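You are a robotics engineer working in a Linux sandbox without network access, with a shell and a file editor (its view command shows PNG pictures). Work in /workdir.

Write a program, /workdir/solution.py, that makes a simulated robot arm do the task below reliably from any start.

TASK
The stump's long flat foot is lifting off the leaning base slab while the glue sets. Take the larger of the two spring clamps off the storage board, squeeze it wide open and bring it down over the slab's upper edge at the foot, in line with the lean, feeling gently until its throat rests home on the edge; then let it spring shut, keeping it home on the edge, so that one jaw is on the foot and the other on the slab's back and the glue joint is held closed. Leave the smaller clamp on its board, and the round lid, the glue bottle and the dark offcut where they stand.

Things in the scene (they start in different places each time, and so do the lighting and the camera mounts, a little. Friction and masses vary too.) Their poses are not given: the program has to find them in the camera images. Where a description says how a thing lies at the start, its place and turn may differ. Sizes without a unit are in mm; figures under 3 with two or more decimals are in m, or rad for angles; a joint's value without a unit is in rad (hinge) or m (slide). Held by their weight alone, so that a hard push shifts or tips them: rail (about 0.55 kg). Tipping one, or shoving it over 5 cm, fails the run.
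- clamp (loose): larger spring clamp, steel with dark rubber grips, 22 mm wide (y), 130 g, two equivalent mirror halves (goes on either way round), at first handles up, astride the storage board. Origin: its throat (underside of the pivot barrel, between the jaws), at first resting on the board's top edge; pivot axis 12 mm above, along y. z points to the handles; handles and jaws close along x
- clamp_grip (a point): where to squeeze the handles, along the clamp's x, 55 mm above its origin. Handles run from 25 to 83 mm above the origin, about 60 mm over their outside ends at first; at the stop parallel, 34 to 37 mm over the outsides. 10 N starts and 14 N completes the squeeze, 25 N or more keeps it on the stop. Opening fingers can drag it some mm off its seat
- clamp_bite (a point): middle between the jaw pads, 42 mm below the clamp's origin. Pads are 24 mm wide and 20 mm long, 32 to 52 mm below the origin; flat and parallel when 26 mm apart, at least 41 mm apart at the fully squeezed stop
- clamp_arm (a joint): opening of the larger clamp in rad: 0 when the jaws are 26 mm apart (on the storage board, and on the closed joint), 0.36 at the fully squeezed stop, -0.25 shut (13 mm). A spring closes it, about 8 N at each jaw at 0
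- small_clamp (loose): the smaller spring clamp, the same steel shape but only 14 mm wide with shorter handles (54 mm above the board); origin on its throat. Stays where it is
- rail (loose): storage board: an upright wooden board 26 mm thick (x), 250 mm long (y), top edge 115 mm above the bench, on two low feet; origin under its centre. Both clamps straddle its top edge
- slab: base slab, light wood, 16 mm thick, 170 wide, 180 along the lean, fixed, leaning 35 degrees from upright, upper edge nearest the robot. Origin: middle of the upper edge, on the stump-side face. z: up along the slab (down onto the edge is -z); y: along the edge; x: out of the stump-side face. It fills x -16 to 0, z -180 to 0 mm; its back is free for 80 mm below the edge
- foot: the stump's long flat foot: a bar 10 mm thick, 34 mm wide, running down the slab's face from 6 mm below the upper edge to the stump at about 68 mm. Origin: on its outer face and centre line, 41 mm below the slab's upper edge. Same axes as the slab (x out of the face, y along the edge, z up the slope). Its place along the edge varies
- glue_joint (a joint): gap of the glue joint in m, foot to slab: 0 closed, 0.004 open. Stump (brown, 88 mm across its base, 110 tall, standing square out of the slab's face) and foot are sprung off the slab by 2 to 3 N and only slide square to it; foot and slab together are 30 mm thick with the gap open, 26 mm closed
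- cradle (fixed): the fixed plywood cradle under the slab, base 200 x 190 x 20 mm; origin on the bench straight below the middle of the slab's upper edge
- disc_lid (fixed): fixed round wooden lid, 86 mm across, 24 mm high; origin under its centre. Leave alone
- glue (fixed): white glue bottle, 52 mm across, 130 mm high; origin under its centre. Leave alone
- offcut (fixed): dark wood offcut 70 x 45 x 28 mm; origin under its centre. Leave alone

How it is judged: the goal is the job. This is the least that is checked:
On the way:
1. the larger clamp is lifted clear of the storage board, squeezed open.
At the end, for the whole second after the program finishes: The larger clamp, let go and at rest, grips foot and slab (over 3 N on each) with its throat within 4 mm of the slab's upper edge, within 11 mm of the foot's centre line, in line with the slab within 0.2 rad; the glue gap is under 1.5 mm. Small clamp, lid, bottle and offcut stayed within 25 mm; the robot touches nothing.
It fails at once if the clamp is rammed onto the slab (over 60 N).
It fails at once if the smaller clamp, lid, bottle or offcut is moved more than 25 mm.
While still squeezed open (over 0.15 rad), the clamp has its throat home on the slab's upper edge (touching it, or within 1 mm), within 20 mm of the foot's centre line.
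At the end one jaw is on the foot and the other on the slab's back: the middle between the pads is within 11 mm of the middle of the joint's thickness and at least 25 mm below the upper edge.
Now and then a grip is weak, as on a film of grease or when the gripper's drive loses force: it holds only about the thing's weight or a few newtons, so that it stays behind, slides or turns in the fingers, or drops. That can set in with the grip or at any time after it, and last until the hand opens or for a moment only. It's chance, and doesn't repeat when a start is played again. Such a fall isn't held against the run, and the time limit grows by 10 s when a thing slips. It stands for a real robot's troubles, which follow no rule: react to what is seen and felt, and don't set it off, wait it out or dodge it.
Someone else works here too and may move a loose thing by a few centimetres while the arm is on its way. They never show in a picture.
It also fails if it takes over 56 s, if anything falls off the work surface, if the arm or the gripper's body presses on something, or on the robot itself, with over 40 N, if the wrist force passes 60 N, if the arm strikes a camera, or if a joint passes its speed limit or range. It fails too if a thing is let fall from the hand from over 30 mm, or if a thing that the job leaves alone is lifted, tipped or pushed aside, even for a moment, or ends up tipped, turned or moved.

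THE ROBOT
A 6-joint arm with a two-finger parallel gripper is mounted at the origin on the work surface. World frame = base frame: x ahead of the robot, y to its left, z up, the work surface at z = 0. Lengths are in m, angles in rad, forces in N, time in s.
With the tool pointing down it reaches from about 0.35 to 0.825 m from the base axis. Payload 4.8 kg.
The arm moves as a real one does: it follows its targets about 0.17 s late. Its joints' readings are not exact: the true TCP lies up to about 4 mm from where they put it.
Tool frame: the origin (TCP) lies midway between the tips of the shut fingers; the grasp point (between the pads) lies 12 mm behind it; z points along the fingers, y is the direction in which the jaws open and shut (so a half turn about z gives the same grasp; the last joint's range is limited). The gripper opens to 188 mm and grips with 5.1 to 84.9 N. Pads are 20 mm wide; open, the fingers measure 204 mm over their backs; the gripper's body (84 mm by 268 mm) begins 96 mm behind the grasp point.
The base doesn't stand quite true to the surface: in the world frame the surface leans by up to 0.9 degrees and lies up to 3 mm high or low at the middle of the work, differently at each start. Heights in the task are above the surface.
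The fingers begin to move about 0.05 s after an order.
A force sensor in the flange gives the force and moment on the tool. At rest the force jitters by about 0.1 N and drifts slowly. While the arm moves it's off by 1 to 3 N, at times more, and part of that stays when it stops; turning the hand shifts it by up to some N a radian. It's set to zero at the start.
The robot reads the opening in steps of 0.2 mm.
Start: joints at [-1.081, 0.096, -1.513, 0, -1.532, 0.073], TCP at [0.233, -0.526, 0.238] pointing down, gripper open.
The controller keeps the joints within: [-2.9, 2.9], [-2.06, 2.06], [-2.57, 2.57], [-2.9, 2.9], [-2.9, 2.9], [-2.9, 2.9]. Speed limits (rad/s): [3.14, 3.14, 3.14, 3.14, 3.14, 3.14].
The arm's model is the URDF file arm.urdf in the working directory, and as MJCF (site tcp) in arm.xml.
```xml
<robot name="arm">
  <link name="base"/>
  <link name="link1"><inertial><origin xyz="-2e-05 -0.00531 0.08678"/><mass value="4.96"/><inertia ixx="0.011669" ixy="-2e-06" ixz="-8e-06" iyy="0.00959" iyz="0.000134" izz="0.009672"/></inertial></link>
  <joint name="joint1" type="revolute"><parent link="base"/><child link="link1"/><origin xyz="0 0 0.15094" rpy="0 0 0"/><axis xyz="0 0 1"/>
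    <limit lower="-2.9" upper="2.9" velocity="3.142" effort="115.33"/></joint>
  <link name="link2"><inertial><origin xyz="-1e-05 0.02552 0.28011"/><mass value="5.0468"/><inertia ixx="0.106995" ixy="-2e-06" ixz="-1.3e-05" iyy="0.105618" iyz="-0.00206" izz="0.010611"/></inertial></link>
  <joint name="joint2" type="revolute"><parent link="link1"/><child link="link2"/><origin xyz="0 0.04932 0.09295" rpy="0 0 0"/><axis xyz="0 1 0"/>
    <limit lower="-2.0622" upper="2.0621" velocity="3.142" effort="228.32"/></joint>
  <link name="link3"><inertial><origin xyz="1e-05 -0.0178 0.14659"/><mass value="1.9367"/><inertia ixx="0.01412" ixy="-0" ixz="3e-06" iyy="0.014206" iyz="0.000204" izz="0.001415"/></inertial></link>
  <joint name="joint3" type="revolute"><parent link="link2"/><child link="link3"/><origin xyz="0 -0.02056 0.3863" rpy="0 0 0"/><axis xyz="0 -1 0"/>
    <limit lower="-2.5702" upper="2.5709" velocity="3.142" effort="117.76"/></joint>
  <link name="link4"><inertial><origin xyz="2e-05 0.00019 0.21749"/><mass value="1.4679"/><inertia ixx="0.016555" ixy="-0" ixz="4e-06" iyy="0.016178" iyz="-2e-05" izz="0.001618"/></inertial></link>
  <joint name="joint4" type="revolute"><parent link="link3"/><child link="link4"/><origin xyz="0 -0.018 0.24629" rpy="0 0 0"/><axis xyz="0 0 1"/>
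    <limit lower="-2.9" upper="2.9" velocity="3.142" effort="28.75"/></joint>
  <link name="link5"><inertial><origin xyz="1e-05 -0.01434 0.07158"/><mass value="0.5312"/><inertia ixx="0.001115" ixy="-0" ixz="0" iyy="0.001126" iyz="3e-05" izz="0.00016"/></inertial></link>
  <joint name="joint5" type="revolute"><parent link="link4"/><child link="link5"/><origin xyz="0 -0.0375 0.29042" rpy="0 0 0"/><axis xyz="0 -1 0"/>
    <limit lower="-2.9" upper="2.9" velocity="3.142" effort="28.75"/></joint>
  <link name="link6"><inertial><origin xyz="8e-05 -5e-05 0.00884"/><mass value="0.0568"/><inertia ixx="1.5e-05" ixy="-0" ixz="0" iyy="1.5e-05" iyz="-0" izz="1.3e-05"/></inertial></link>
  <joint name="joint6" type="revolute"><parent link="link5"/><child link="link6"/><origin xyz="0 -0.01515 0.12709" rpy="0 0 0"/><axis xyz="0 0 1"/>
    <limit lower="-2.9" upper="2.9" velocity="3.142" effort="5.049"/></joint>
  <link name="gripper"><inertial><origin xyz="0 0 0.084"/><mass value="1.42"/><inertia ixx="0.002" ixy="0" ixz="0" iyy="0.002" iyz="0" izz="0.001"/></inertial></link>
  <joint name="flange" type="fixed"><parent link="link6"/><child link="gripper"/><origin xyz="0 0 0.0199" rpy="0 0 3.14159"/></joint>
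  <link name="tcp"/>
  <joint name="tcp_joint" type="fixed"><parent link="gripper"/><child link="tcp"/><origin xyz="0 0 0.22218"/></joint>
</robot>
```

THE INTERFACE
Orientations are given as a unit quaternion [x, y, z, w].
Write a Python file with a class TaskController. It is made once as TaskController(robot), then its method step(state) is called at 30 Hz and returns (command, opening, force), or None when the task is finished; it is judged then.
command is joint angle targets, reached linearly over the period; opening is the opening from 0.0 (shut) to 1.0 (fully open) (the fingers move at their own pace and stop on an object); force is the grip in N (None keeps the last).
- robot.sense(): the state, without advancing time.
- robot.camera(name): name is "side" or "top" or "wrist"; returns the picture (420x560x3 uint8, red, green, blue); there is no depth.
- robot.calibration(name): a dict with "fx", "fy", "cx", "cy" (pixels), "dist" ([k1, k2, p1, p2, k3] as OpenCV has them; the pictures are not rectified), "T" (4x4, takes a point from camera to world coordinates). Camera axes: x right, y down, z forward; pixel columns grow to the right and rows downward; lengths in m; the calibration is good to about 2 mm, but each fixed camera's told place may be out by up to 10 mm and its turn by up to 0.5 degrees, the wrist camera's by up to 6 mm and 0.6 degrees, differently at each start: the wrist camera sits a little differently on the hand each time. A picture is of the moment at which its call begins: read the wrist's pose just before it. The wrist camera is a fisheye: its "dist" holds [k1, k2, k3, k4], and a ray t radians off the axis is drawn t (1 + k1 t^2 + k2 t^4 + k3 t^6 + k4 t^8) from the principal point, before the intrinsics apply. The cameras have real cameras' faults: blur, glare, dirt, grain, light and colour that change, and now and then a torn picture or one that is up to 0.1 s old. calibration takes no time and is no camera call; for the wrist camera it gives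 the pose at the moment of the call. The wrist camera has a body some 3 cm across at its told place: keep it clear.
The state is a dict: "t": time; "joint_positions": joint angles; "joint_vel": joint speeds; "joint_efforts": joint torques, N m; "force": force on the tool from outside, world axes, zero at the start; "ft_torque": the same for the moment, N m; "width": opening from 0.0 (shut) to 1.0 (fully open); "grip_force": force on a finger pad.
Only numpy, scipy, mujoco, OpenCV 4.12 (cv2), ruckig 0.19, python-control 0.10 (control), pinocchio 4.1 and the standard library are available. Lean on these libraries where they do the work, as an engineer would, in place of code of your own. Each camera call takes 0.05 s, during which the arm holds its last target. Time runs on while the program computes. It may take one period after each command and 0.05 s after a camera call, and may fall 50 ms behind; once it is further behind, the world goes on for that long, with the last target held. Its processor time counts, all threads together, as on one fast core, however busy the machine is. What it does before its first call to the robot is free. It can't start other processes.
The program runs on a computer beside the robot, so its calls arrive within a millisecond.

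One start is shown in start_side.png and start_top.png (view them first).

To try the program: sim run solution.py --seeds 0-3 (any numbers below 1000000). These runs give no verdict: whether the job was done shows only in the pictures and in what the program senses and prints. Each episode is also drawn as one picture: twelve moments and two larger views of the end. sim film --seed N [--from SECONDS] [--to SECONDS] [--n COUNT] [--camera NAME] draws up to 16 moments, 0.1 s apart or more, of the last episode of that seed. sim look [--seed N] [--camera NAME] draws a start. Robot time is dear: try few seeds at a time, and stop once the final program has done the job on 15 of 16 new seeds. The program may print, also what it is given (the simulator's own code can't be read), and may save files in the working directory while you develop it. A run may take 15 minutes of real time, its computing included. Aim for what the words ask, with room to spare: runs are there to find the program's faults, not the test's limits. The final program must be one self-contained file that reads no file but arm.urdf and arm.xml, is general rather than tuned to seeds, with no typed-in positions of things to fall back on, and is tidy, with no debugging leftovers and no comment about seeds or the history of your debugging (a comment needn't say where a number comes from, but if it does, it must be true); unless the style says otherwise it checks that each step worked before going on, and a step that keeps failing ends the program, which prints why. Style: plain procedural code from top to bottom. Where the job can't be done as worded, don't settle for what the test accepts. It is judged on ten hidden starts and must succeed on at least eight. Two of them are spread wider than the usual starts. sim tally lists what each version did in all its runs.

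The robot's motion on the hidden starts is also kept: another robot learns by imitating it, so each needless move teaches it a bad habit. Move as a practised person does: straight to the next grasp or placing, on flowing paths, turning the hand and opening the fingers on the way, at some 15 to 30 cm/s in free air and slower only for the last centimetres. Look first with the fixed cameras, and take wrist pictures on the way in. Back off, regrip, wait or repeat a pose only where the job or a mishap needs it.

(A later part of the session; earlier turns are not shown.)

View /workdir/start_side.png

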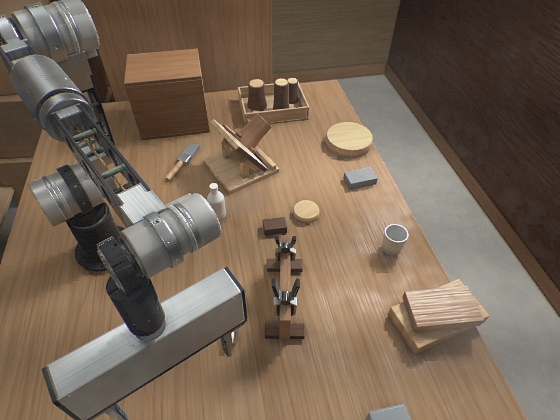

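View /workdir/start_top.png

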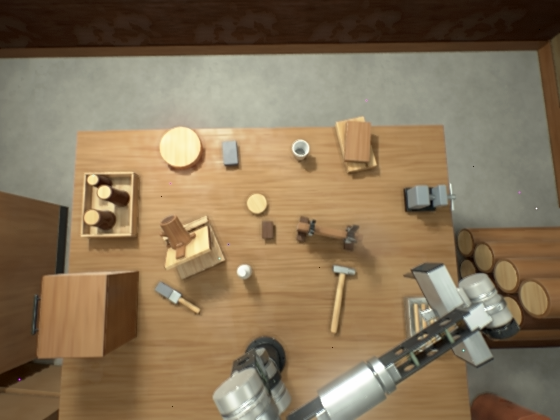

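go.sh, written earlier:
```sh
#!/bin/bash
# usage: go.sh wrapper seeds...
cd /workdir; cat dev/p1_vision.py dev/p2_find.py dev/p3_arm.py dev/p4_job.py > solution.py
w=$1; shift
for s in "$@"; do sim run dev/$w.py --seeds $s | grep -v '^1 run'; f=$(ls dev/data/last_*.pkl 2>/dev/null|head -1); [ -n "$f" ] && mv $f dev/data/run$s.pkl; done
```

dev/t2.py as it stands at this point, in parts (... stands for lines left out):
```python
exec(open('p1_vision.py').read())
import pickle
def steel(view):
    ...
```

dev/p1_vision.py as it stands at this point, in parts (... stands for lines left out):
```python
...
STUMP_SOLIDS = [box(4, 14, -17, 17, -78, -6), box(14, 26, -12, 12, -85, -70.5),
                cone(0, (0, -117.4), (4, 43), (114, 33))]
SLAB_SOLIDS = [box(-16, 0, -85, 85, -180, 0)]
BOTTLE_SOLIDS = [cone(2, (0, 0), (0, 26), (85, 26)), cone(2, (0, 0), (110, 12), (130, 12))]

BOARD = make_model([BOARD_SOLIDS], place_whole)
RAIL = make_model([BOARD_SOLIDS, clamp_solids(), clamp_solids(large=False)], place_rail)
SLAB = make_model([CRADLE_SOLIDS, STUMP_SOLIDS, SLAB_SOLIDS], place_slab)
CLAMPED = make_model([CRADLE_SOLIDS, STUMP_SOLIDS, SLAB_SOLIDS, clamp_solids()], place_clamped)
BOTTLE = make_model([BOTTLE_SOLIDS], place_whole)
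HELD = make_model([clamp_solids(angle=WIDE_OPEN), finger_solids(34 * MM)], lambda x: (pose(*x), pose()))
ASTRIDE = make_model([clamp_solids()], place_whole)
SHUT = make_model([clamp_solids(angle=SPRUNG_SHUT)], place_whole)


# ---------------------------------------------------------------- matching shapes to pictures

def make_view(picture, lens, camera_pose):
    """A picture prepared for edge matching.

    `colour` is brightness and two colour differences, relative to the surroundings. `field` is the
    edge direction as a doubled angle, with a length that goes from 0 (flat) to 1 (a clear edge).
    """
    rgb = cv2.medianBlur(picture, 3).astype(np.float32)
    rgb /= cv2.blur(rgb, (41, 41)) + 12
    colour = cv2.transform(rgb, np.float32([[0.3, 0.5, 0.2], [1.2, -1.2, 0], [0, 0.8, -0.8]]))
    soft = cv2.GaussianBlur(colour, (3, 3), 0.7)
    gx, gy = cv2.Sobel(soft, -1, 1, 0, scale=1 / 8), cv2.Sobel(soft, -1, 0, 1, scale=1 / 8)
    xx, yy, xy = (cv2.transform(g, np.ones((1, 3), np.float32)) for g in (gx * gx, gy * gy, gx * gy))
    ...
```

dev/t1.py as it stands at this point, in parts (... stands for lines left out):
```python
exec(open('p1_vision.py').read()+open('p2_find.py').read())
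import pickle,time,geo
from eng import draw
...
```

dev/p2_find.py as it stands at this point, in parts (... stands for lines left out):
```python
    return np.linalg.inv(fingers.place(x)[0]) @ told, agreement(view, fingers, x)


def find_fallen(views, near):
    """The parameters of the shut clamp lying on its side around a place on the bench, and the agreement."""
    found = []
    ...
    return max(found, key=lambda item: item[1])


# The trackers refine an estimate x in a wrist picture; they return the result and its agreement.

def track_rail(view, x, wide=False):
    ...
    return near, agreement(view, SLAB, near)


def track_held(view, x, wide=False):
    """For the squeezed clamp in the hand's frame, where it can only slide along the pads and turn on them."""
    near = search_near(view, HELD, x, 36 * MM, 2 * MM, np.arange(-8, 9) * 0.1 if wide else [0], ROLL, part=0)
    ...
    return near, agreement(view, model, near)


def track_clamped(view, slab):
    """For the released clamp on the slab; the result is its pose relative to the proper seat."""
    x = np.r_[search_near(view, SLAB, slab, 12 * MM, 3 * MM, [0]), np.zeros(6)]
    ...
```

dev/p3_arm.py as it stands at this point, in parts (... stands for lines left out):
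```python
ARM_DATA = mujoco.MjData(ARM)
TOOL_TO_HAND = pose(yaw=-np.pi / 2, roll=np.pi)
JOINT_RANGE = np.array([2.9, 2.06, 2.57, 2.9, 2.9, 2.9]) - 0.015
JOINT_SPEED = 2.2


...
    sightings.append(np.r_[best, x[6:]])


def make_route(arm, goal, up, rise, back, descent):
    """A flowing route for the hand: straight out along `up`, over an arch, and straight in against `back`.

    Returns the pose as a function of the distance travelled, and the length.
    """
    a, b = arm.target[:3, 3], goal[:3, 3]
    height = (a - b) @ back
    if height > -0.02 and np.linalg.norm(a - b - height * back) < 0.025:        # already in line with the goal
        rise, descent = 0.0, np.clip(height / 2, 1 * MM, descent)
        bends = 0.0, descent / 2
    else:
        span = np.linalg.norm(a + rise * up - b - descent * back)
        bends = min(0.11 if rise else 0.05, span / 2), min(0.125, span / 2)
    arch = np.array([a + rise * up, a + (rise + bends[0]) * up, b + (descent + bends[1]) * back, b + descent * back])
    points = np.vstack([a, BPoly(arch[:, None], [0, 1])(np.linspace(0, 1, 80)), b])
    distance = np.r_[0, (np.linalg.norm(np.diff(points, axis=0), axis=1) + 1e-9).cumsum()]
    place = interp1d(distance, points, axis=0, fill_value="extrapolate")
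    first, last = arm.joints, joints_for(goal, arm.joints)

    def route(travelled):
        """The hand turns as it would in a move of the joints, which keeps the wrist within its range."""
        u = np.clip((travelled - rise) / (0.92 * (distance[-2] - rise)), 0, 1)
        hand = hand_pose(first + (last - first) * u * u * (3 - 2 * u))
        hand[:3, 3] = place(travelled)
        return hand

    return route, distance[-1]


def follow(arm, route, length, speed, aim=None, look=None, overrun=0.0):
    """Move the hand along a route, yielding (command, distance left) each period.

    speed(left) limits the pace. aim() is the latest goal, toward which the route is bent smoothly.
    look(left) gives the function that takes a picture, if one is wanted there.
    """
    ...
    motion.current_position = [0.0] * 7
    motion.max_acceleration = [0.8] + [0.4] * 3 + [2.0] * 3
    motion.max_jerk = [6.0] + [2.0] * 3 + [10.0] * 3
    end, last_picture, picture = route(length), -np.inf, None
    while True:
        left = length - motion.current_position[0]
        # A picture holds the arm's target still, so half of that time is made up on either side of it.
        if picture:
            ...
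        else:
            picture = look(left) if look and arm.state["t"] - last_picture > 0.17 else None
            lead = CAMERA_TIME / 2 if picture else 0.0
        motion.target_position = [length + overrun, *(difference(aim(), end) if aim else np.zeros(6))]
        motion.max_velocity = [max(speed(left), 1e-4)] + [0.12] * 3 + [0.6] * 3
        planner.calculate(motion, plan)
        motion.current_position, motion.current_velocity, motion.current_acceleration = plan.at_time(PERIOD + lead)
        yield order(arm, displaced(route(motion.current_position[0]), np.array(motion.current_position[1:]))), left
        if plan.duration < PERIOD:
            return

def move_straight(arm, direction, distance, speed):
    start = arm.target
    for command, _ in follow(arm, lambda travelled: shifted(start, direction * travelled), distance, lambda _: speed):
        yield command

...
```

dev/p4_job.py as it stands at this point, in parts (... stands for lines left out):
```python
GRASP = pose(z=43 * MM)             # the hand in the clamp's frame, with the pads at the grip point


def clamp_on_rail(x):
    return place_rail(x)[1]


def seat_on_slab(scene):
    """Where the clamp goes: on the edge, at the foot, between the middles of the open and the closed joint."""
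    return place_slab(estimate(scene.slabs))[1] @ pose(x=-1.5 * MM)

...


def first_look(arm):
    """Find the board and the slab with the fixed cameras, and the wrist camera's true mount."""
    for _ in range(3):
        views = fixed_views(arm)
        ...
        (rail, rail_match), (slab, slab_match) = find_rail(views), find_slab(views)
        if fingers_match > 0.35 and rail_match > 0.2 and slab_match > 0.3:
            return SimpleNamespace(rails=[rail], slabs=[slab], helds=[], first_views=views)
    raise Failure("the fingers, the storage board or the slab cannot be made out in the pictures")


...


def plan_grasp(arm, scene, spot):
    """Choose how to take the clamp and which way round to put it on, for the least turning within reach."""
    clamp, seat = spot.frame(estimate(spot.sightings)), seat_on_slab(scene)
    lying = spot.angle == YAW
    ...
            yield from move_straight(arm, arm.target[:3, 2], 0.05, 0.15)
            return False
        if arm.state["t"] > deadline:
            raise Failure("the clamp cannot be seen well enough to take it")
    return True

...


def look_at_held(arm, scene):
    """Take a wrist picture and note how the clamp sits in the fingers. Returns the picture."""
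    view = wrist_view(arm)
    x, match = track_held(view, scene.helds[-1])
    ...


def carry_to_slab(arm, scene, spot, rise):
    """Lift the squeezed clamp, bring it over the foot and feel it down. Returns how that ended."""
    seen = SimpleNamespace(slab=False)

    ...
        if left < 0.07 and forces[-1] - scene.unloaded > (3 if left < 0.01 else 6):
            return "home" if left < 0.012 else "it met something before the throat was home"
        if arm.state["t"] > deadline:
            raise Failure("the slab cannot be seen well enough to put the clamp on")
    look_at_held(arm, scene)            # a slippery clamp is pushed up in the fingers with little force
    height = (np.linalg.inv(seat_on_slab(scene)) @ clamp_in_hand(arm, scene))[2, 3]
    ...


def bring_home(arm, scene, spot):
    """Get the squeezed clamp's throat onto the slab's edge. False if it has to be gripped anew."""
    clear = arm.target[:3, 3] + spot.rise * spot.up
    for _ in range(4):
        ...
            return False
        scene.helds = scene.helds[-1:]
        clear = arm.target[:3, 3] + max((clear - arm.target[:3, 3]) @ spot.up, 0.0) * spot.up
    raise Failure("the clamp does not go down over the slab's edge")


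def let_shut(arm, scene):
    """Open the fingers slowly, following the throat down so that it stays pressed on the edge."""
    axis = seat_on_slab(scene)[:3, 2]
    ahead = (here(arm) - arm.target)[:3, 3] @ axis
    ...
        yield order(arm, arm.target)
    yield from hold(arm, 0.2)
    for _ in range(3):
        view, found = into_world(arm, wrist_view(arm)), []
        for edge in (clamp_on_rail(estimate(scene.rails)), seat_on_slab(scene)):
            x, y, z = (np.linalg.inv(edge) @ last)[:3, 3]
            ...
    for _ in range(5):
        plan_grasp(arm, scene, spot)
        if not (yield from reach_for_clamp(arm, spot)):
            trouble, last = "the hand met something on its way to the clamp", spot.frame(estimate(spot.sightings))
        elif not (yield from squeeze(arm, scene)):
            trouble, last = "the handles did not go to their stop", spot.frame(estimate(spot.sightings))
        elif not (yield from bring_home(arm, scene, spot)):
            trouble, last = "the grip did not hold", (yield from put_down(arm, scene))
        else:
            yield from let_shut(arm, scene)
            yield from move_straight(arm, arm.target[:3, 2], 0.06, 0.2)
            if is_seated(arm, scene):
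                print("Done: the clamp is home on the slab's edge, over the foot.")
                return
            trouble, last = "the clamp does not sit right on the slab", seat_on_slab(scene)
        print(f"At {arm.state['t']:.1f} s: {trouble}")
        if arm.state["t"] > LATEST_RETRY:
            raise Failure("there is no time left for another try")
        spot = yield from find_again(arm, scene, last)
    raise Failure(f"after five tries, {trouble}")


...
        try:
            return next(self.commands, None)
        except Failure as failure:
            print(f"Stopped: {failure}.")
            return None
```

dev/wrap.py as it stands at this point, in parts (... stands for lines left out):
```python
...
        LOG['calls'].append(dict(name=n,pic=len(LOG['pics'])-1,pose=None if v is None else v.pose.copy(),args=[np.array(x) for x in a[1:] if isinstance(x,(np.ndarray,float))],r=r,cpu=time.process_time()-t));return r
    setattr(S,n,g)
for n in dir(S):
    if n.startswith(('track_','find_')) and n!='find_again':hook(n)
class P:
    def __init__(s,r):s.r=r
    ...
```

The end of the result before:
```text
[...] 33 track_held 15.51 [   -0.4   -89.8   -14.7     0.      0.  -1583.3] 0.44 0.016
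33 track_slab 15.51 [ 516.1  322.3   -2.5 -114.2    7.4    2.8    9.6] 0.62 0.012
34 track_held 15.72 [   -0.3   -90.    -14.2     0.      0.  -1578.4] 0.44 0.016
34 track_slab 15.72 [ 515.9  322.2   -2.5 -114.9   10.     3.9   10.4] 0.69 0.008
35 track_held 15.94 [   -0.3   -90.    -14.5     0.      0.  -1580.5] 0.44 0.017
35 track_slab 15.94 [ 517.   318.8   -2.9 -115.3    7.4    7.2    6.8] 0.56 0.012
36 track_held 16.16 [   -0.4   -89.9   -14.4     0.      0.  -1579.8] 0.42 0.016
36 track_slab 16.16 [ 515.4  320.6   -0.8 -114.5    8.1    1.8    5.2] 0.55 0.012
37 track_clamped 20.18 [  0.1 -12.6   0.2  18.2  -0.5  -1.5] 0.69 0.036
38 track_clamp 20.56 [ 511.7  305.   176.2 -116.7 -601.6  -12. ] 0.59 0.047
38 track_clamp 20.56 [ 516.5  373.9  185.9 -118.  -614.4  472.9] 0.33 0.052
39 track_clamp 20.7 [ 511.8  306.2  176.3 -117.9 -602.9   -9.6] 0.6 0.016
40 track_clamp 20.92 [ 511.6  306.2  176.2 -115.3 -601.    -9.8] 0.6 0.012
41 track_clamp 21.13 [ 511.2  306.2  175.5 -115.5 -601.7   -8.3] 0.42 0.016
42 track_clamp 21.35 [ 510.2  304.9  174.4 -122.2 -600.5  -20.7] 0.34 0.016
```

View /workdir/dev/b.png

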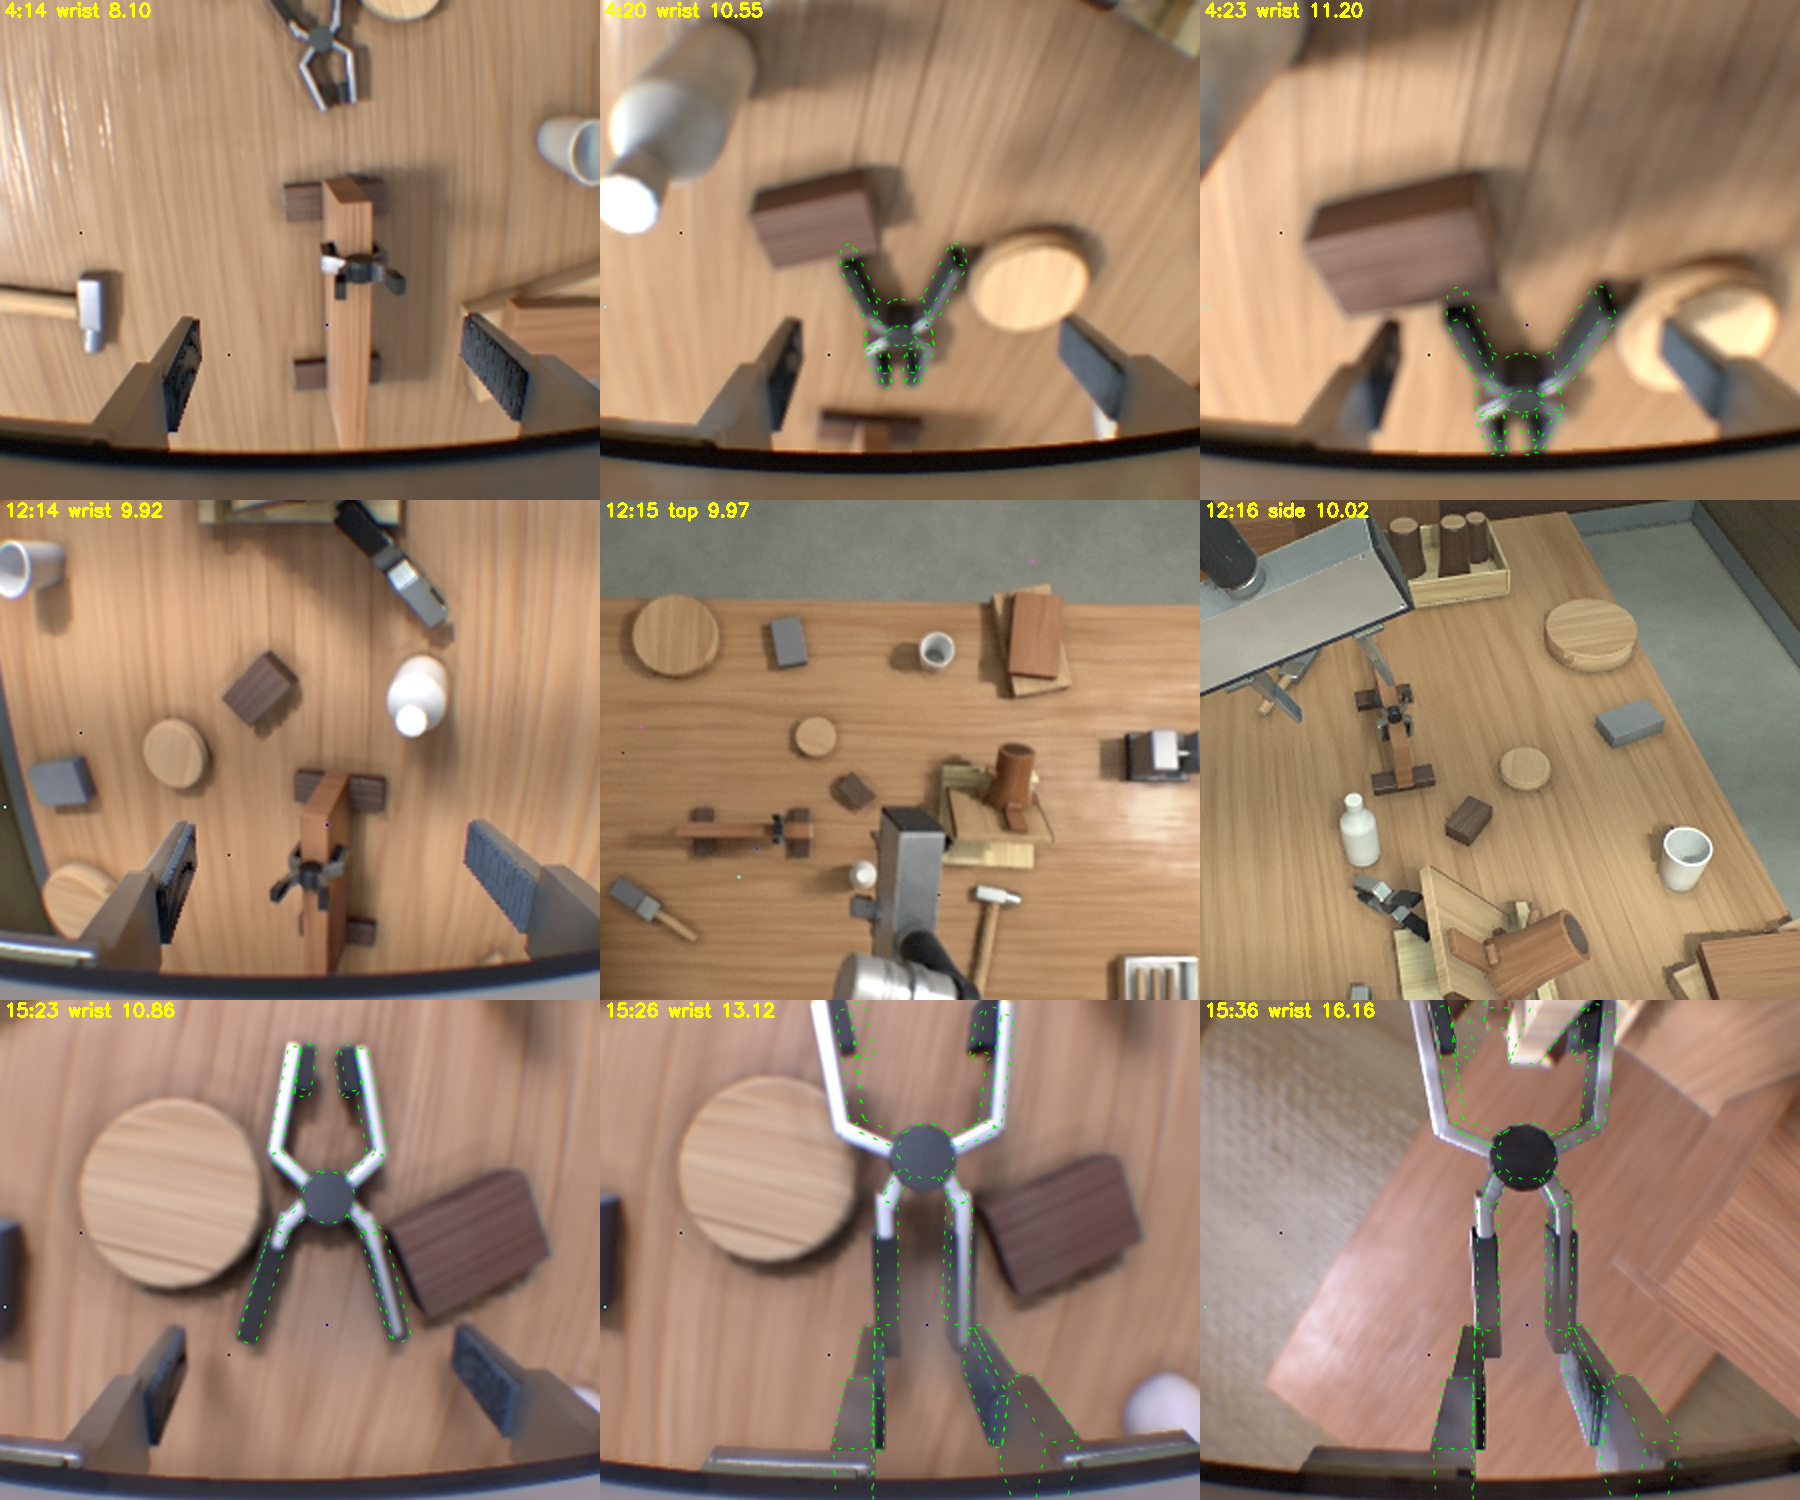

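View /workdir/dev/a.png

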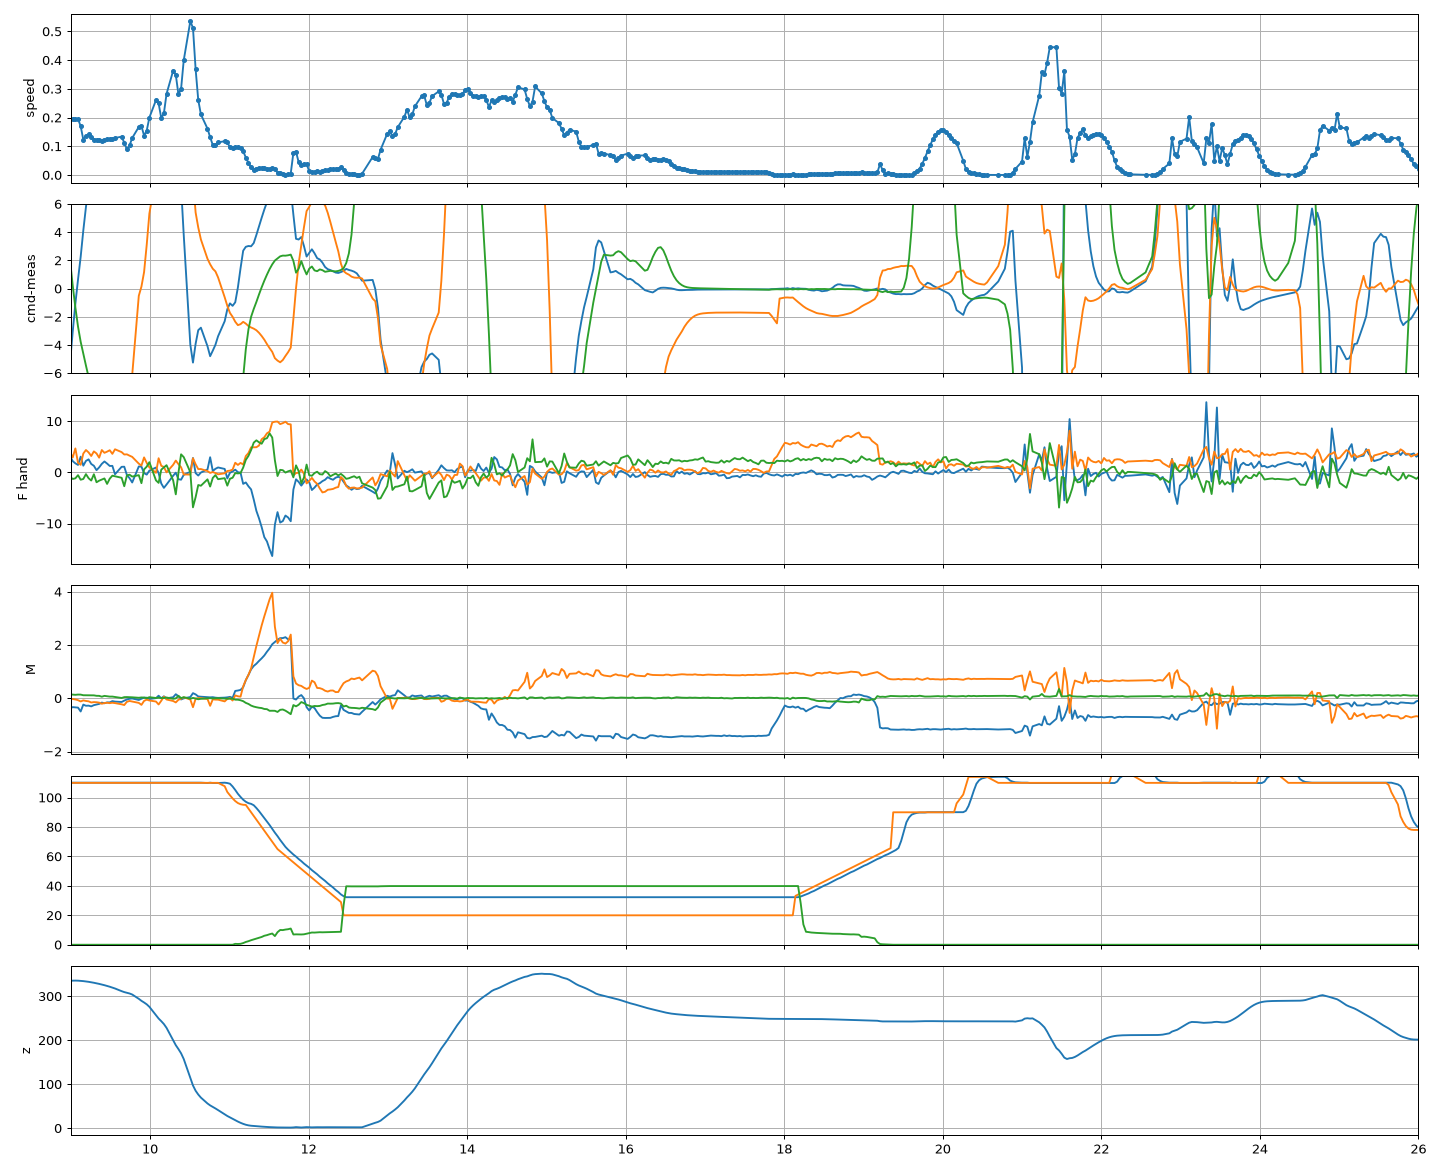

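```bash
cd /workdir/dev; python3 - <<'E'
s=open('p1_vision.py').read()
a=s.index('BOTTLE_SOLIDS =');b=s.index('# ---------------------------------------------------------------- matching')
s=s[:a]+'''
BOARD = make_model([BOARD_SOLIDS], place_whole)
RAIL = make_model([BOARD_SOLIDS, clamp_solids(), clamp_solids(large=False)], place_rail)
SLAB = make_model([CRADLE_SOLIDS, STUMP_SOLIDS, SLAB_SOLIDS], place_slab)
CLAMPED = make_model([CRADLE_SOLIDS, STUMP_SOLIDS, SLAB_SOLIDS, clamp_solids()], place_clamped)
BOTTLE = make_model([[cone(2, (0, 0), (0, 26), (85, 26)), cone(2, (0, 0), (110, 12), (130, 12))]], place_whole)
LID = make_model([[cone(2, (0, 0), (0, 43), (24, 43))]], place_whole)
OFFCUT = make_model([[box(-35, 35, -22.5, 22.5, 0, 28)]], place_whole)

# The larger clamp: squeezed in the hand, astride an edge, shut and upright, or fallen on the bench.
HELD = make_model([clamp_solids(angle=WIDE_OPEN), finger_solids(34 * MM)], lambda x: [pose(*x), pose()])
ASTRIDE = make_model([clamp_solids()], place_whole)
SHUT = make_model([clamp_solids(angle=SPRUNG_SHUT)], place_whole)
ON_SIDE = make_model([clamp_solids(angle=SPRUNG_SHUT)], lambda x: [pose(*x) @ pose(z=12.5 * MM, roll=-np.pi / 2)])
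ON_BACK = make_model([clamp_solids(angle=SPRUNG_SHUT)], lambda x: [pose(*x) @ pose(z=26.3 * MM, pitch=1.4)])


def is_fallen(model):
    return model is ON_SIDE or model is ON_BACK


'''+s[b:]
open('p1_vision.py','w').write(s)

s=open('p2_find.py').read()
a=s.index('def find_fallen');b=s.index('# The trackers refine')
s=s[:a]+'''def find_fallen(view, model, near):
    """The parameters of the clamp lying around a place on the bench, and the agreement."""
    grey = softened(view)
    grey.field *= np.minimum(3 * greyness(view), 1)[:, :, None]
    x = search_near(grey, model, np.r_[near, 0, 0, 0], 0.27, 6 * MM, np.radians(np.arange(0, 360, 12)))
    return track_clamp(view, x, model)


def find_obstacles(views, wrist):
    """The bottle, the lid and the offcut as (model, parameters), refined where the wrist camera sees them."""
    found = []
    for model, yaws in ((BOTTLE, [0.0]), (LID, [0.0]), (OFFCUT, np.radians(np.arange(0, 180, 10)))):
        for x in best_places(bench_scores(views, model, np.zeros(6), yaws, 4), yaws, np.zeros(6)):
            near = search_near(wrist, model, x, 21 * MM, 3 * MM, (-0.1, 0, 0.1))
            near = fit(wrist, model, near, near, [5 * MM, 5 * MM, 0, 0.1, 0, 0], (1.5, 1.0))
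            found.append((model, near if agreement(wrist, model, near) > SURE_MATCH else x))
    return found


'''+s[b:]
a=s.index('def track_held');b=s.index('def track_clamped')
s=s[:a]+'''def track_held(view, x):
    """For the squeezed clamp in the hand's frame, where it can only slide along the pads and turn on them.

    It is taken to have stayed where it was unless a slid or turned pose matches clearly better.
    """
    def refined(near):
        near = fit(view, HELD, near, near * (0, 1, 1, 0, 0, 1), [1 * MM, 5 * MM, 5 * MM, 0, 0, 0.05], (2.0, 1.0))
        return near, agreement(view, HELD, near, 0)

    stayed = refined(x)
    slid = refined(search_near(view, HELD, x, 36 * MM, 2 * MM, [0], ROLL, part=0))
    if stayed[1] > max(slid[1] - 0.04, SURE_MATCH) and abs(stayed[0][ROLL] - x[ROLL]) < 0.05:
        return stayed
    turned = refined(search_near(view, HELD, x, 50 * MM, 2 * MM, np.arange(-8, 9) * 0.1, ROLL, part=0))
    return max(stayed, slid, turned, key=lambda item: item[1])


def track_clamp(view, x, model, wide=False):
    """For the clamp by itself, which turns most freely about the vertical if fallen, else about its x."""
    reach, turns = (45 * MM, np.arange(-7, 8) * 0.1) if wide else (24 * MM, (-0.1, 0, 0.1))
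    near = search_near(view, model, x, reach, 3 * MM, turns, YAW if is_fallen(model) else ROLL)
    turning = [0.1, 0.04, 0.04] if is_fallen(model) else [0.02, 0.02, 0.1]
    near = fit(view, model, near, near, [5 * MM] * 3 + turning, (2.0, 1.5, 1.0))
    return near, agreement(view, model, near)


'''+s[b:]
open('p2_find.py','w').write(s)

s=open('p3_arm.py').read()
s=s.replace("JOINT_SPEED = 2.2","JOINT_SPEED, TURN_SPEED = 2.5, 1.7")
a=s.index('def make_route');b=s.index('def follow')
s=s[:a]+'''def make_route(arm, goal, up, rise, back, descent):
    """A flowing route for the hand: straight out along `up`, over an arch, and straight in against `back`.

    Its `at` gives the pose after a distance travelled; `pace` is the most speed that its turning allows.
    """
    a, b = arm.target[:3, 3], goal[:3, 3]
    first, last = arm.joints, joints_for(goal, arm.joints)
    turn = np.linalg.norm(difference(goal, arm.target)[3:])
    height = (a - b) @ back
    if turn < 0.3 and height > -0.02 and np.linalg.norm(a - b - height * back) < 0.025:     # already in line
        rise, descent = 0.0, np.clip(height / 2, 1 * MM, descent)
        bends = 0.0, descent / 2
    else:
        span = max(np.linalg.norm(a + rise * up - b - descent * back), 0.08 * turn)
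        bends = min(0.11 if rise else 0.05, span / 2), min(0.125, span / 2)
    arch = np.array([a + rise * up, a + (rise + bends[0]) * up, b + (descent + bends[1]) * back, b + descent * back])
    points = np.vstack([a, BPoly(arch[:, None], [0, 1])(np.linspace(0, 1, 80)), b])
    distance = np.r_[0, (np.linalg.norm(np.diff(points, axis=0), axis=1) + 1e-9).cumsum()]
    place = interp1d(distance, points, axis=0, fill_value="extrapolate")
    turning = 0.92 * (distance[-2] - rise)

    def at(travelled):
        """The hand turns as it would in a move of the joints, which keeps the wrist within its range."""
        u = np.clip((travelled - rise) / turning, 0, 1)
        hand = hand_pose(first + (last - first) * u * u * (3 - 2 * u))
        hand[:3, 3] = place(travelled)
        return hand

    pace = TURN_SPEED * turning / (1.5 * max(turn, abs(last[5] - first[5]), 1e-6))
    return SimpleNamespace(at=at, length=distance[-1], pace=max(pace, 0.02))


'''+s[b:]
s=s.replace("def follow(arm, route, length, speed","def follow(arm, route, speed").replace("route(length), -np.inf","route.at(route.length), -np.inf").replace("left = length - motion","left = route.length - motion").replace("[length + overrun","[route.length + overrun")
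s=s.replace("[max(speed(left), 1e-4)]","[np.clip(speed(left), 1e-4, route.pace)]")
s=s.replace("        yield order(arm, displaced(route(motion.current_position[0]), np.array(motion.current_position[1:]))), left","        travelled, *bend = motion.current_position\n        yield order(arm, displaced(route.at(travelled), np.array(bend))), left")
s=s.replace('''    for command, _ in follow(arm, lambda travelled: shifted(start, direction * travelled), distance, lambda _: speed):''','''    route = SimpleNamespace(at=lambda travelled: shifted(start, direction * travelled), length=distance, pace=speed)
    for command, _ in follow(arm, route, lambda left: speed):''')
open('p3_arm.py','w').write(s)
E
cat > p4_job.py <<'E'


# ---------------------------------------------------------------- the steps of the job
# `scene` holds the sightings of the board, the slab and the clamp in the hand. A `spot` is where the
# clamp is to be taken from: the storage board at first, or wherever a mishap has left it.

GRIP_FORCE, PRESS_FORCE = 40.0, 7.0
HANDLES_ASTRIDE, HANDLES_SHUT = 60 * MM, 77 * MM        # width over the handles' ends
HANDLES_AT_STOP = 29 * MM, 39 * MM
THROAT_TRAVEL = 4.5 * MM            # squeezing the handles drives the throat this far from their ends
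JAW_LENGTH = 54 * MM
CRUISE, FEEL = 0.28, 0.009
LATEST_RETRY = 50.0
UP = np.array([0.0, 0.0, 1.0])
EITHER_WAY = pose(), pose(yaw=np.pi)
GRASP = pose(z=43 * MM)             # the hand in the clamp's frame, with the pads at the grip point


def clamp_on_rail(x):
    return place_rail(x)[1]


def seat_on_rail(scene):
    return clamp_on_rail(estimate(scene.rails))


def seat_on_slab(scene):
    """Where the clamp goes: on the edge, at the foot, between the middles of the open and the closed joint."""
    return place_slab(estimate(scene.slabs))[1] @ pose(x=-1.5 * MM)


def clamp_in_hand(arm, scene):
    return here(arm) @ pose(*scene.helds[-1])


def on_stop(arm):
    return HANDLES_AT_STOP[0] < width(arm) < HANDLES_AT_STOP[1]


def first_look(arm):
    """Find the board and the slab with the fixed cameras, and the wrist camera's true mount."""
    for _ in range(3):
        views = fixed_views(arm)
        arm.lens = arm.robot.calibration("wrist")
        told = np.linalg.inv(hand_pose(arm.robot.sense()["joint_positions"])) @ arm.lens["T"]
        arm.mount, fingers_match = find_mount(arm.robot.camera("wrist"), arm.lens, told, width(arm))
        (rail, rail_match), (slab, slab_match) = find_rail(views), find_slab(views)
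        if fingers_match > 0.35 and rail_match > 0.2 and slab_match > 0.3:
            return SimpleNamespace(rails=[rail], slabs=[slab], first_views=views)
    raise Failure("the fingers, the storage board or the slab cannot be made out in the pictures")


def spot_on_rail(scene):
    return SimpleNamespace(model=ASTRIDE, sightings=scene.rails, track=track_rail, frame=clamp_on_rail,
                           up=UP, obstacles=np.empty((0, 3)))


def spot_elsewhere(scene, view, model, x):
    """The spot of a clamp found after a mishap, with points on the things that stand around."""
    rail = estimate(scene.rails)
    things = [(RAIL, np.r_[rail[:6], rail[7], rail[7]]), (SLAB, estimate(scene.slabs))]
    things = things + find_obstacles(scene.first_views, view) if is_fallen(model) else []
    points = [np.linspace(*thing.corners(y)[thing.edges.T], 12).reshape(-1, 3) for thing, y in things]
    return SimpleNamespace(model=model, sightings=[x], track=lambda view, x, wide: track_clamp(view, x, model, wide),
                           frame=lambda x: model.place(x)[0], up=UP if is_fallen(model) else pose(*x[:5])[:3, 2],
                           obstacles=np.vstack([np.empty((0, 3))] + points))


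def possible_grasps(model):
    """Hand poses in the clamp's frame, each with the width between the fingers there and a cost.

    A fallen clamp is taken with the hand slanted toward its handles, so that it can be turned upright.
    """
    if not is_fallen(model):
        return [(GRASP, HANDLES_SHUT if model is SHUT else HANDLES_ASTRIDE, 0.0)]
    if model is ON_SIDE:
        places = [(pose(y=-7 * MM, z=70 * MM), HANDLES_SHUT), (pose(y=-7 * MM, z=-7 * MM), 52 * MM)]
    else:
        places = [(pose(z=PIVOT, yaw=-np.pi / 2, roll=-0.17), 26 * MM)]
    return [(place @ pose(roll=slant) @ pose(z=-12 * MM), across, 4 * slant)
            for place, across in places for slant in np.radians([45, 60, 75, 90])]


def clash(hand, across, points):
    """How deep, in mm, the hand and wrist would cut into these points on coming straight to this pose."""
    x, y, z = apply(np.linalg.inv(hand), points).T / MM
    blocks = [(0, across / MM / 2 + 16, 0, 12, 0), (0, 138, 0, 46, 104), (22, 22, -80, 22, 180), (0, 100, 0, 70, 320)]
    return max(np.min([half_x - abs(x - mid_x), half_y - abs(y - mid_y), z - low], axis=0).max(initial=0)
               for mid_x, half_x, mid_y, half_y, low in blocks)


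def plan_grasp(arm, scene, spot):
    """Choose how to take the clamp and which way round to put it on, for the least turning within reach."""
    fallen, clamp = is_fallen(spot.model), spot.frame(estimate(spot.sightings))
    seat = seat_on_rail(scene) @ pose(z=JAW_LENGTH / 2) if fallen else seat_on_slab(scene)
    spot.rise, spot.descent = (0.22, 0.2) if fallen else (0.06, 0.07)
    options = []
    for (grasp, across, cost), take, put in product(possible_grasps(spot.model), EITHER_WAY, EITHER_WAY):
        joints = arm.joints
        hands = clamp @ grasp @ take @ pose(z=spot.descent), clamp @ grasp @ take, seat @ put @ grasp @ take
        for hand, turn_cost in zip(hands, (0.5, 0.5, 1.5)):             # better to turn with an empty hand
            reached = joints_for(hand, joints)
            cost += abs(reached[5] - joints[5]) + turn_cost * np.linalg.norm(difference(hand, hand_pose(joints))[3:])
            cost += 10 * (abs(reached[5]) > 2.7) + 100 * np.any(abs(reached[:5]) > JOINT_RANGE[:5] + 0.03)
            cost += 100 * (np.abs(difference(hand, hand_pose(reached))).max() > 1e-3)
            cost += 15 * clash(hand, across, spot.obstacles)
            joints = reached
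        options.append((cost, grasp @ take, across, take, put))
    cost, spot.grasp, spot.across, take, put = min(options, key=lambda option: option[0])
    if cost > 100:
        raise Failure("the clamp is where the hand cannot reach it, or cannot take it to its place")

    # The halves are alike, so the held clamp's frame is taken to be the one whose x is the hand's.
    spot.put = put @ take
    travel = THROAT_TRAVEL * np.interp(spot.across, [55 * MM, HANDLES_ASTRIDE, HANDLES_SHUT], [0, 1, 2])
    scene.helds = [parameters(np.linalg.inv(spot.grasp) @ take @ pose(z=-travel))]


def reach_for_clamp(arm, spot):
    """Bring the open fingers round the clamp, steering by wrist pictures. False if they meet something."""
    seen = SimpleNamespace(sure=False, misses=0)
    room, last_speed = ((14 * MM, 14 * MM), 0.04) if is_fallen(spot.model) else ((18 * MM, 50 * MM), 0.09)

    def aim():
        return spot.frame(estimate(spot.sightings)) @ spot.grasp

    def look():
        x, match = spot.track(into_world(arm, wrist_view(arm)), spot.sightings[-1], wide=seen.misses >= 3)
        if match > FAIR_MATCH:
            add_sighting(arm, spot.sightings, x)
        aside = (np.linalg.inv(spot.frame(spot.sightings[-1]) @ spot.grasp) @ arm.target)[:2, 3]
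        seen.misses = 0 if match > FAIR_MATCH else seen.misses + 1
        seen.sure = np.linalg.norm(aside) < 14 * MM and (seen.misses == 0 or seen.sure and seen.misses == 1)

    def when(left):
        return look if left < 0.25 and (left > 0.035 or not seen.sure) else None

    def speed(left):
        """The fingers go down beside the clamp only once the pictures show them in line."""
        return np.interp(left, [0.04, 0.2], [last_speed, CRUISE]) * (seen.sure or left > 0.065)

    route = make_route(arm, aim(), UP, 0.0, aim()[:3, 2], spot.descent)
    deadline, forces = arm.state["t"] + route.length / min(route.pace, 0.2) + 6, []
    for command, left in follow(arm, route, speed, aim, when):
        arm.opening = spot.across + np.interp(left, [0, 0.02], room)
        yield command
        forces.append(arm.state["force"])
        if left < 0.09 and np.linalg.norm(forces[-1] - np.median(forces[-24:], 0)) > 10:
            halt(arm)
            yield from move_straight(arm, arm.target[:3, 2], 0.06, 0.15)
            return False
        if arm.state["t"] > deadline:
            raise Failure("the clamp cannot be seen well enough to take it")
    return True


def close_fingers(arm, scene, spot):
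    """Close on the clamp. On the handles, give way as the throat is driven down and check for the stop."""
    start, axis = arm.target, (arm.target @ pose(*scene.helds[-1]))[:3, 2]
    on_handles = spot.across >= HANDLES_ASTRIDE
    expected = np.mean(HANDLES_AT_STOP) if on_handles else spot.across
    while arm.opening > expected - 25 * MM:
        arm.opening -= (2.5 if arm.opening > spot.across + 6 * MM else 1.5) * MM
        rise = np.interp(arm.opening, [38 * MM, HANDLES_ASTRIDE + 3 * MM], [THROAT_TRAVEL, 0]) * on_handles
        yield order(arm, shifted(start, axis * rise))
        if abs(width(arm) - expected) < 5 * MM and arm.state["grip_force"] > 25:
            arm.opening = expected - 14 * MM
            return True
    return False


def look_at_held(arm, scene):
    """Take a wrist picture and note how the clamp sits in the fingers. Returns the picture."""
    view = wrist_view(arm)
    x, match = track_held(view, scene.helds[-1])
    if match > FAIR_MATCH:
        scene.helds.append(x)
    return view


def carry_to_slab(arm, scene, spot, rise):
    """Lift the squeezed clamp, bring it over the foot and feel it down. Returns how that ended."""
    def aim():
        return seat_on_slab(scene) @ spot.put @ np.linalg.inv(pose(*estimate(scene.helds)))

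    def look_at_slab():
        view = into_world(arm, look_at_held(arm, scene), scene.helds[-1])
        x, match = track_slab(view, estimate(scene.slabs))
        if match > SURE_MATCH:
            add_sighting(arm, scene.slabs, x)

    def slab_known():
        return len(scene.slabs) > 2

    def when(left):
        if left < 0.22 and (left > 0.02 or not slab_known()):
            return look_at_slab
        return (lambda: look_at_held(arm, scene)) if 0.005 < route.length - left < rise + 0.02 else None

    def speed(left):
        leaving = np.interp(route.length - left, [0.03, 0.08], [0.12, CRUISE])
        arriving = np.interp(left, [0.006, 0.018, 0.07, 0.2], [FEEL, 0.055, 0.075, CRUISE])
        return min(leaving, arriving) * (slab_known() or left > 0.075)

    axis = seat_on_slab(scene)[:3, 2]
    route = make_route(arm, aim(), spot.up, rise, axis, 0.07)
    deadline, forces = arm.state["t"] + route.length / min(route.pace, 0.2) + 8, []
    for command, left in follow(arm, route, speed, aim, when, overrun=12 * MM):
        yield command
        forces.append(arm.state["force"] @ axis)
        scene.unloaded = np.median(forces[-12:])
        slid = len(scene.helds) > 2 and np.linalg.norm((scene.helds[-1] - scene.helds[1])[:3]) > 8 * MM
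        if not on_stop(arm):
            return GAVE_WAY
        if slid and left > 0.22:
            return SLIDING
        if left < 0.07 and forces[-1] - scene.unloaded > (3 if left < 0.01 else 6):
            return HOME if left < 0.012 else BLOCKED
        if arm.state["t"] > deadline:
            raise Failure("the slab cannot be seen well enough to put the clamp on")
    look_at_held(arm, scene)            # a slippery clamp is pushed up in the fingers with little force
    height = (np.linalg.inv(seat_on_slab(scene)) @ clamp_in_hand(arm, scene))[2, 3]
    return HOME if height < 3 * MM else NOT_FELT


def bring_home(arm, scene, spot):
    """Get the squeezed clamp's throat onto the slab's edge. False if it has to be gripped anew."""
    clear = arm.target[:3, 3] + spot.rise * spot.up
    for _ in range(4):
        outcome = yield from carry_to_slab(arm, scene, spot, max((clear - arm.target[:3, 3]) @ spot.up, 0.0))
        if outcome == HOME:
            return True
        print(f"At {arm.state['t']:.1f} s: {outcome}.")
        seat = seat_on_slab(scene)
        if np.linalg.norm(clamp_in_hand(arm, scene)[:3, 3] - seat[:3, 3]) < 0.08:
            halt(arm)
        if outcome == BLOCKED:
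            yield from move_straight(arm, seat[:3, 2], 0.03, 0.1)
        yield from hold(arm, 0.25)
        if on_stop(arm):
            look_at_held(arm, scene)
        if outcome == SLIDING or not on_stop(arm):
            return False
        scene.helds = scene.helds[-1:]
    raise Failure("the clamp does not go down over the slab's edge")


def let_shut(arm, scene):
    """Open the fingers slowly, following the throat down so that it stays pressed on the edge."""
    axis = seat_on_slab(scene)[:3, 2]
    ahead = (here(arm) - arm.target)[:3, 3] @ axis
    start = arm.target = shifted(arm.target, axis * (ahead - 0.7 * MM))
    yield from hold(arm, 0.2)
    arm.opening, give = width(arm), 0.0
    squeezed = min(arm.opening, HANDLES_ASTRIDE - 1 * MM)
    while arm.opening < HANDLES_ASTRIDE + 5 * MM:
        arm.opening += 0.9 * MM
        excess = arm.state["force"] @ axis - scene.unloaded - PRESS_FORCE
        give += np.clip(excess, -PRESS_FORCE, 30) * 0.25 * MM * PERIOD
        sink = np.interp(arm.opening, [squeezed, HANDLES_ASTRIDE], [0, THROAT_TRAVEL])
        yield order(arm, shifted(start, axis * (give - sink)))
    arm.opening = 90 * MM
    yield from hold(arm, 0.1)


def is_seated(arm, scene):
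    """Whether a wrist picture (or a second, as one may be torn) shows the released clamp in its place."""
    for _ in range(2):
        offset, match = track_clamped(into_world(arm, wrist_view(arm)), estimate(scene.slabs))
        if match > FAIR_MATCH and np.all(np.abs(offset) < [4 * MM, 7 * MM, 4 * MM, 0.12, 0.12, 0.12]):
            return True
    return False


# ---------------------------------------------------------------- mishaps

def return_to_board(arm, scene, ways, rise):
    """Put the clamp back: over the board if it is squeezed open, else standing on its top edge.

    False if the jaws sprang open or shut on the way.
    """
    squeezed = on_stop(arm)
    rest = seat_on_rail(scene) @ pose(z=0.0 if squeezed else JAW_LENGTH)
    goals = [rest @ way @ np.linalg.inv(pose(*scene.helds[-1])) for way in ways]
    goal = min(goals, key=lambda hand: np.abs(joints_for(hand, arm.joints) - arm.joints).sum())
    route, forces = make_route(arm, goal, UP, rise, UP, 0.07 if squeezed else 0.04), []
    for command, left in follow(arm, route, lambda left: np.interp(left, [0.006, 0.06, 0.15], [0.012, 0.07, 0.22]),
                                overrun=5 * MM):
        yield command
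        forces.append(arm.state["force"][2])
        if on_stop(arm) != squeezed:
            return False
        if left < 0.06 and forces[-1] - np.median(forces[-12:]) > (3 if left < 0.01 else 6):
            halt(arm)
            break
    return True


def put_down(arm, scene):
    """Get a weakly held clamp onto something, so that the hand can open for a fresh grip."""
    for _ in range(3):
        if width(arm) < HANDLES_AT_STOP[0]:
            return
        if not on_stop(arm):
            view = wrist_view(arm)
            hide(view, outlines(view, finger_solids(width(arm))))
            model = SHUT if width(arm) > (HANDLES_ASTRIDE + HANDLES_SHUT) / 2 else ASTRIDE
            x, match = track_clamp(view, scene.helds[-1], model, wide=True)
            if match > FAIR_MATCH:
                scene.helds.append(x)
        for seat in (seat_on_rail(scene), seat_on_slab(scene)):
            x, y, z = (np.linalg.inv(seat) @ clamp_in_hand(arm, scene))[:3, 3]
            if abs(x) < 12 * MM and abs(y) < 0.05 and z < JAW_LENGTH - 14 * MM:     # its jaws are over an edge
                return
        if (yield from return_to_board(arm, scene, EITHER_WAY, 0.02)):
            return
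        yield from hold(arm, 0.25)


def let_go(arm):
    """Open the fingers gently, wherever the clamp is."""
    gentle_until = HANDLES_SHUT if arm.state["grip_force"] > 1 else 0.0
    arm.opening = width(arm)
    while arm.opening < HANDLES_SHUT + 25 * MM:
        arm.opening += (1.5 if arm.opening < gentle_until else 6) * MM
        yield order(arm, arm.target)
    yield from hold(arm, 0.2)


def find_again(arm, scene, last):
    """Find the clamp, last known at the given pose: on the board, on the slab or on the bench."""
    for _ in range(3):
        view, found = into_world(arm, wrist_view(arm)), [(0.0,)]
        for seat in (seat_on_rail(scene), seat_on_slab(scene)):
            x, y, z = (np.linalg.inv(seat) @ last)[:3, 3]
            if np.hypot(x, y) < 0.08 and -0.03 < z < 0.2:
                for model, height in ((ASTRIDE, 15 * MM), (SHUT, JAW_LENGTH)):
                    x, match = track_clamp(view, parameters(seat @ pose(y=y, z=height)), model, wide=True)
                    found.append((match, model, x))
        if max(item[0] for item in found) < SURE_MATCH:
            for model in (ON_SIDE, ON_BACK):
                x, match = find_fallen(view, model, np.r_[last[:2, 3], estimate(scene.slabs)[2]])
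                found.append((match, model, x))
        match, model, x = max(found, key=lambda item: item[0]) if len(found) > 1 else (0, None, None)
        if match > SURE_MATCH:
            return spot_elsewhere(scene, view, model, x)
        yield from move_straight(arm, UP, 0.06, 0.2)
        yield from hold(arm, 0.2)
    raise Failure("the clamp was lost and cannot be found on the board, on the slab or on the bench")


# ---------------------------------------------------------------- the job

def job(arm):
    scene = first_look(arm)
    spot = spot_on_rail(scene)
    for _ in range(5):
        plan_grasp(arm, scene, spot)
        if not (yield from reach_for_clamp(arm, spot)):
            trouble, last = "the hand met something on its way to the clamp", spot.frame(estimate(spot.sightings))
        elif not (yield from close_fingers(arm, scene, spot)):
            trouble, last = "the fingers did not close on the clamp as they should", clamp_in_hand(arm, scene)
            yield from let_go(arm)
        elif is_fallen(spot.model):
            yield from return_to_board(arm, scene, [spot.put], spot.rise)
            trouble, last = "the fallen clamp had to go back to the board", clamp_in_hand(arm, scene)
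            yield from let_go(arm)
            yield from move_straight(arm, arm.target[:3, 2], 0.1, 0.2)
            yield from hold(arm, 0.2)
        elif not (yield from bring_home(arm, scene, spot)):
            yield from put_down(arm, scene)
            trouble, last = "the grip did not hold", clamp_in_hand(arm, scene)
            yield from let_go(arm)
        else:
            yield from let_shut(arm, scene)
            yield from move_straight(arm, arm.target[:3, 2], 0.06, 0.2)
            if is_seated(arm, scene):
                print("Done: the clamp is home on the slab's edge, over the foot.")
                return
            trouble, last = "the clamp does not sit right on the slab", seat_on_slab(scene)
        print(f"At {arm.state['t']:.1f} s: {trouble}.")
        if arm.state["t"] > LATEST_RETRY:
            raise Failure("there is no time left for another try")
        spot = yield from find_again(arm, scene, last)
    raise Failure(f"after five tries, {trouble}")


class TaskController:
    def __init__(self, robot):
        self.arm = SimpleNamespace(robot=robot, history=[], opening=FULL_OPENING, grip=GRIP_FORCE)
        self.commands = job(self.arm)

    def step(self, state):
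        if not self.arm.history:
            self.arm.joints = np.array(state["joint_positions"])
            self.arm.target = hand_pose(self.arm.joints)
        feel(self.arm, state)
        try:
            return next(self.commands, None)
        except Failure as failure:
            print(f"Stopped: {failure}.")
            return None
E
python3 - <<'E'
s=open('p4_job.py').read()
s=s.replace('''

def clamp_on_rail''','''
# How carrying the clamp to the slab can end.
HOME, BLOCKED, NOT_FELT = "the throat is home", "a jaw met something", "the slab's edge was not felt"
GAVE_WAY, SLIDING = "the handles left their stop", "the clamp is sliding in the fingers"


def clamp_on_rail''',1)
s=s.replace("wrist_view(arm)), [(0.0,)]","wrist_view(arm)), []").replace("if max(item[0] for item in found) < SURE_MATCH:","if all(match < SURE_MATCH for match, _, _ in found):").replace(" if len(found) > 1 else (0, None, None)","")
open('p4_job.py','w').write(s)
s=open('p1_vision.py').read()
s=s.replace("import os\n","import os\nfrom itertools import product\n")
open('p1_vision.py','w').write(s)
E
sed -i "s/n!='find_again'/n not in('find_again','find_obstacles')/" wrap.py
run(){ echo "== $1 $2 $3"; echo $1 $2 $3 > fault.txt; ./go.sh inj $4 | grep -v printed; }; run drop time 1.3 4; run drop time 1.7 12
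```

```text
== drop time 1.3
seed 4: ran (24.99 s, 1.26 s of it while the program computed)
  peaks (forces smoothed over 0.04 s; joint_speed as a share of its limit): {'wrist_N': 10.51, 'joint_speed': 0.61}
    FAULT drop 6.5167 [ 0.5675 -0.2811  0.2964]
    At 6.7 s: the handles left their stop.
    At 8.1 s: the grip did not hold.
    At 23.6 s: the fallen clamp had to go back to the board.
    Stopped: the clamp is where the hand cannot reach it, or cannot take it to its place.
seed 4 drawn, picture: /workdir/pics/film_38_4.png
== drop time 1.7
seed 12: ran (29.11 s, 3.79 s of it while the program computed)
  peaks (forces smoothed over 0.04 s; joint_speed as a share of its limit): {'wrist_N': 17.45, 'joint_speed': 0.54}
    FAULT drop 7.4833 [0.3976 0.0124 0.3222]
    At 7.6 s: the handles left their stop.
    At 9.0 s: the grip did not hold.
    At 16.6 s: the fingers did not close on the clamp as they should.
    Stopped: the clamp cannot be seen well enough to take it.
seed 12 drawn, picture: /workdir/pics/film_39_12.png
```

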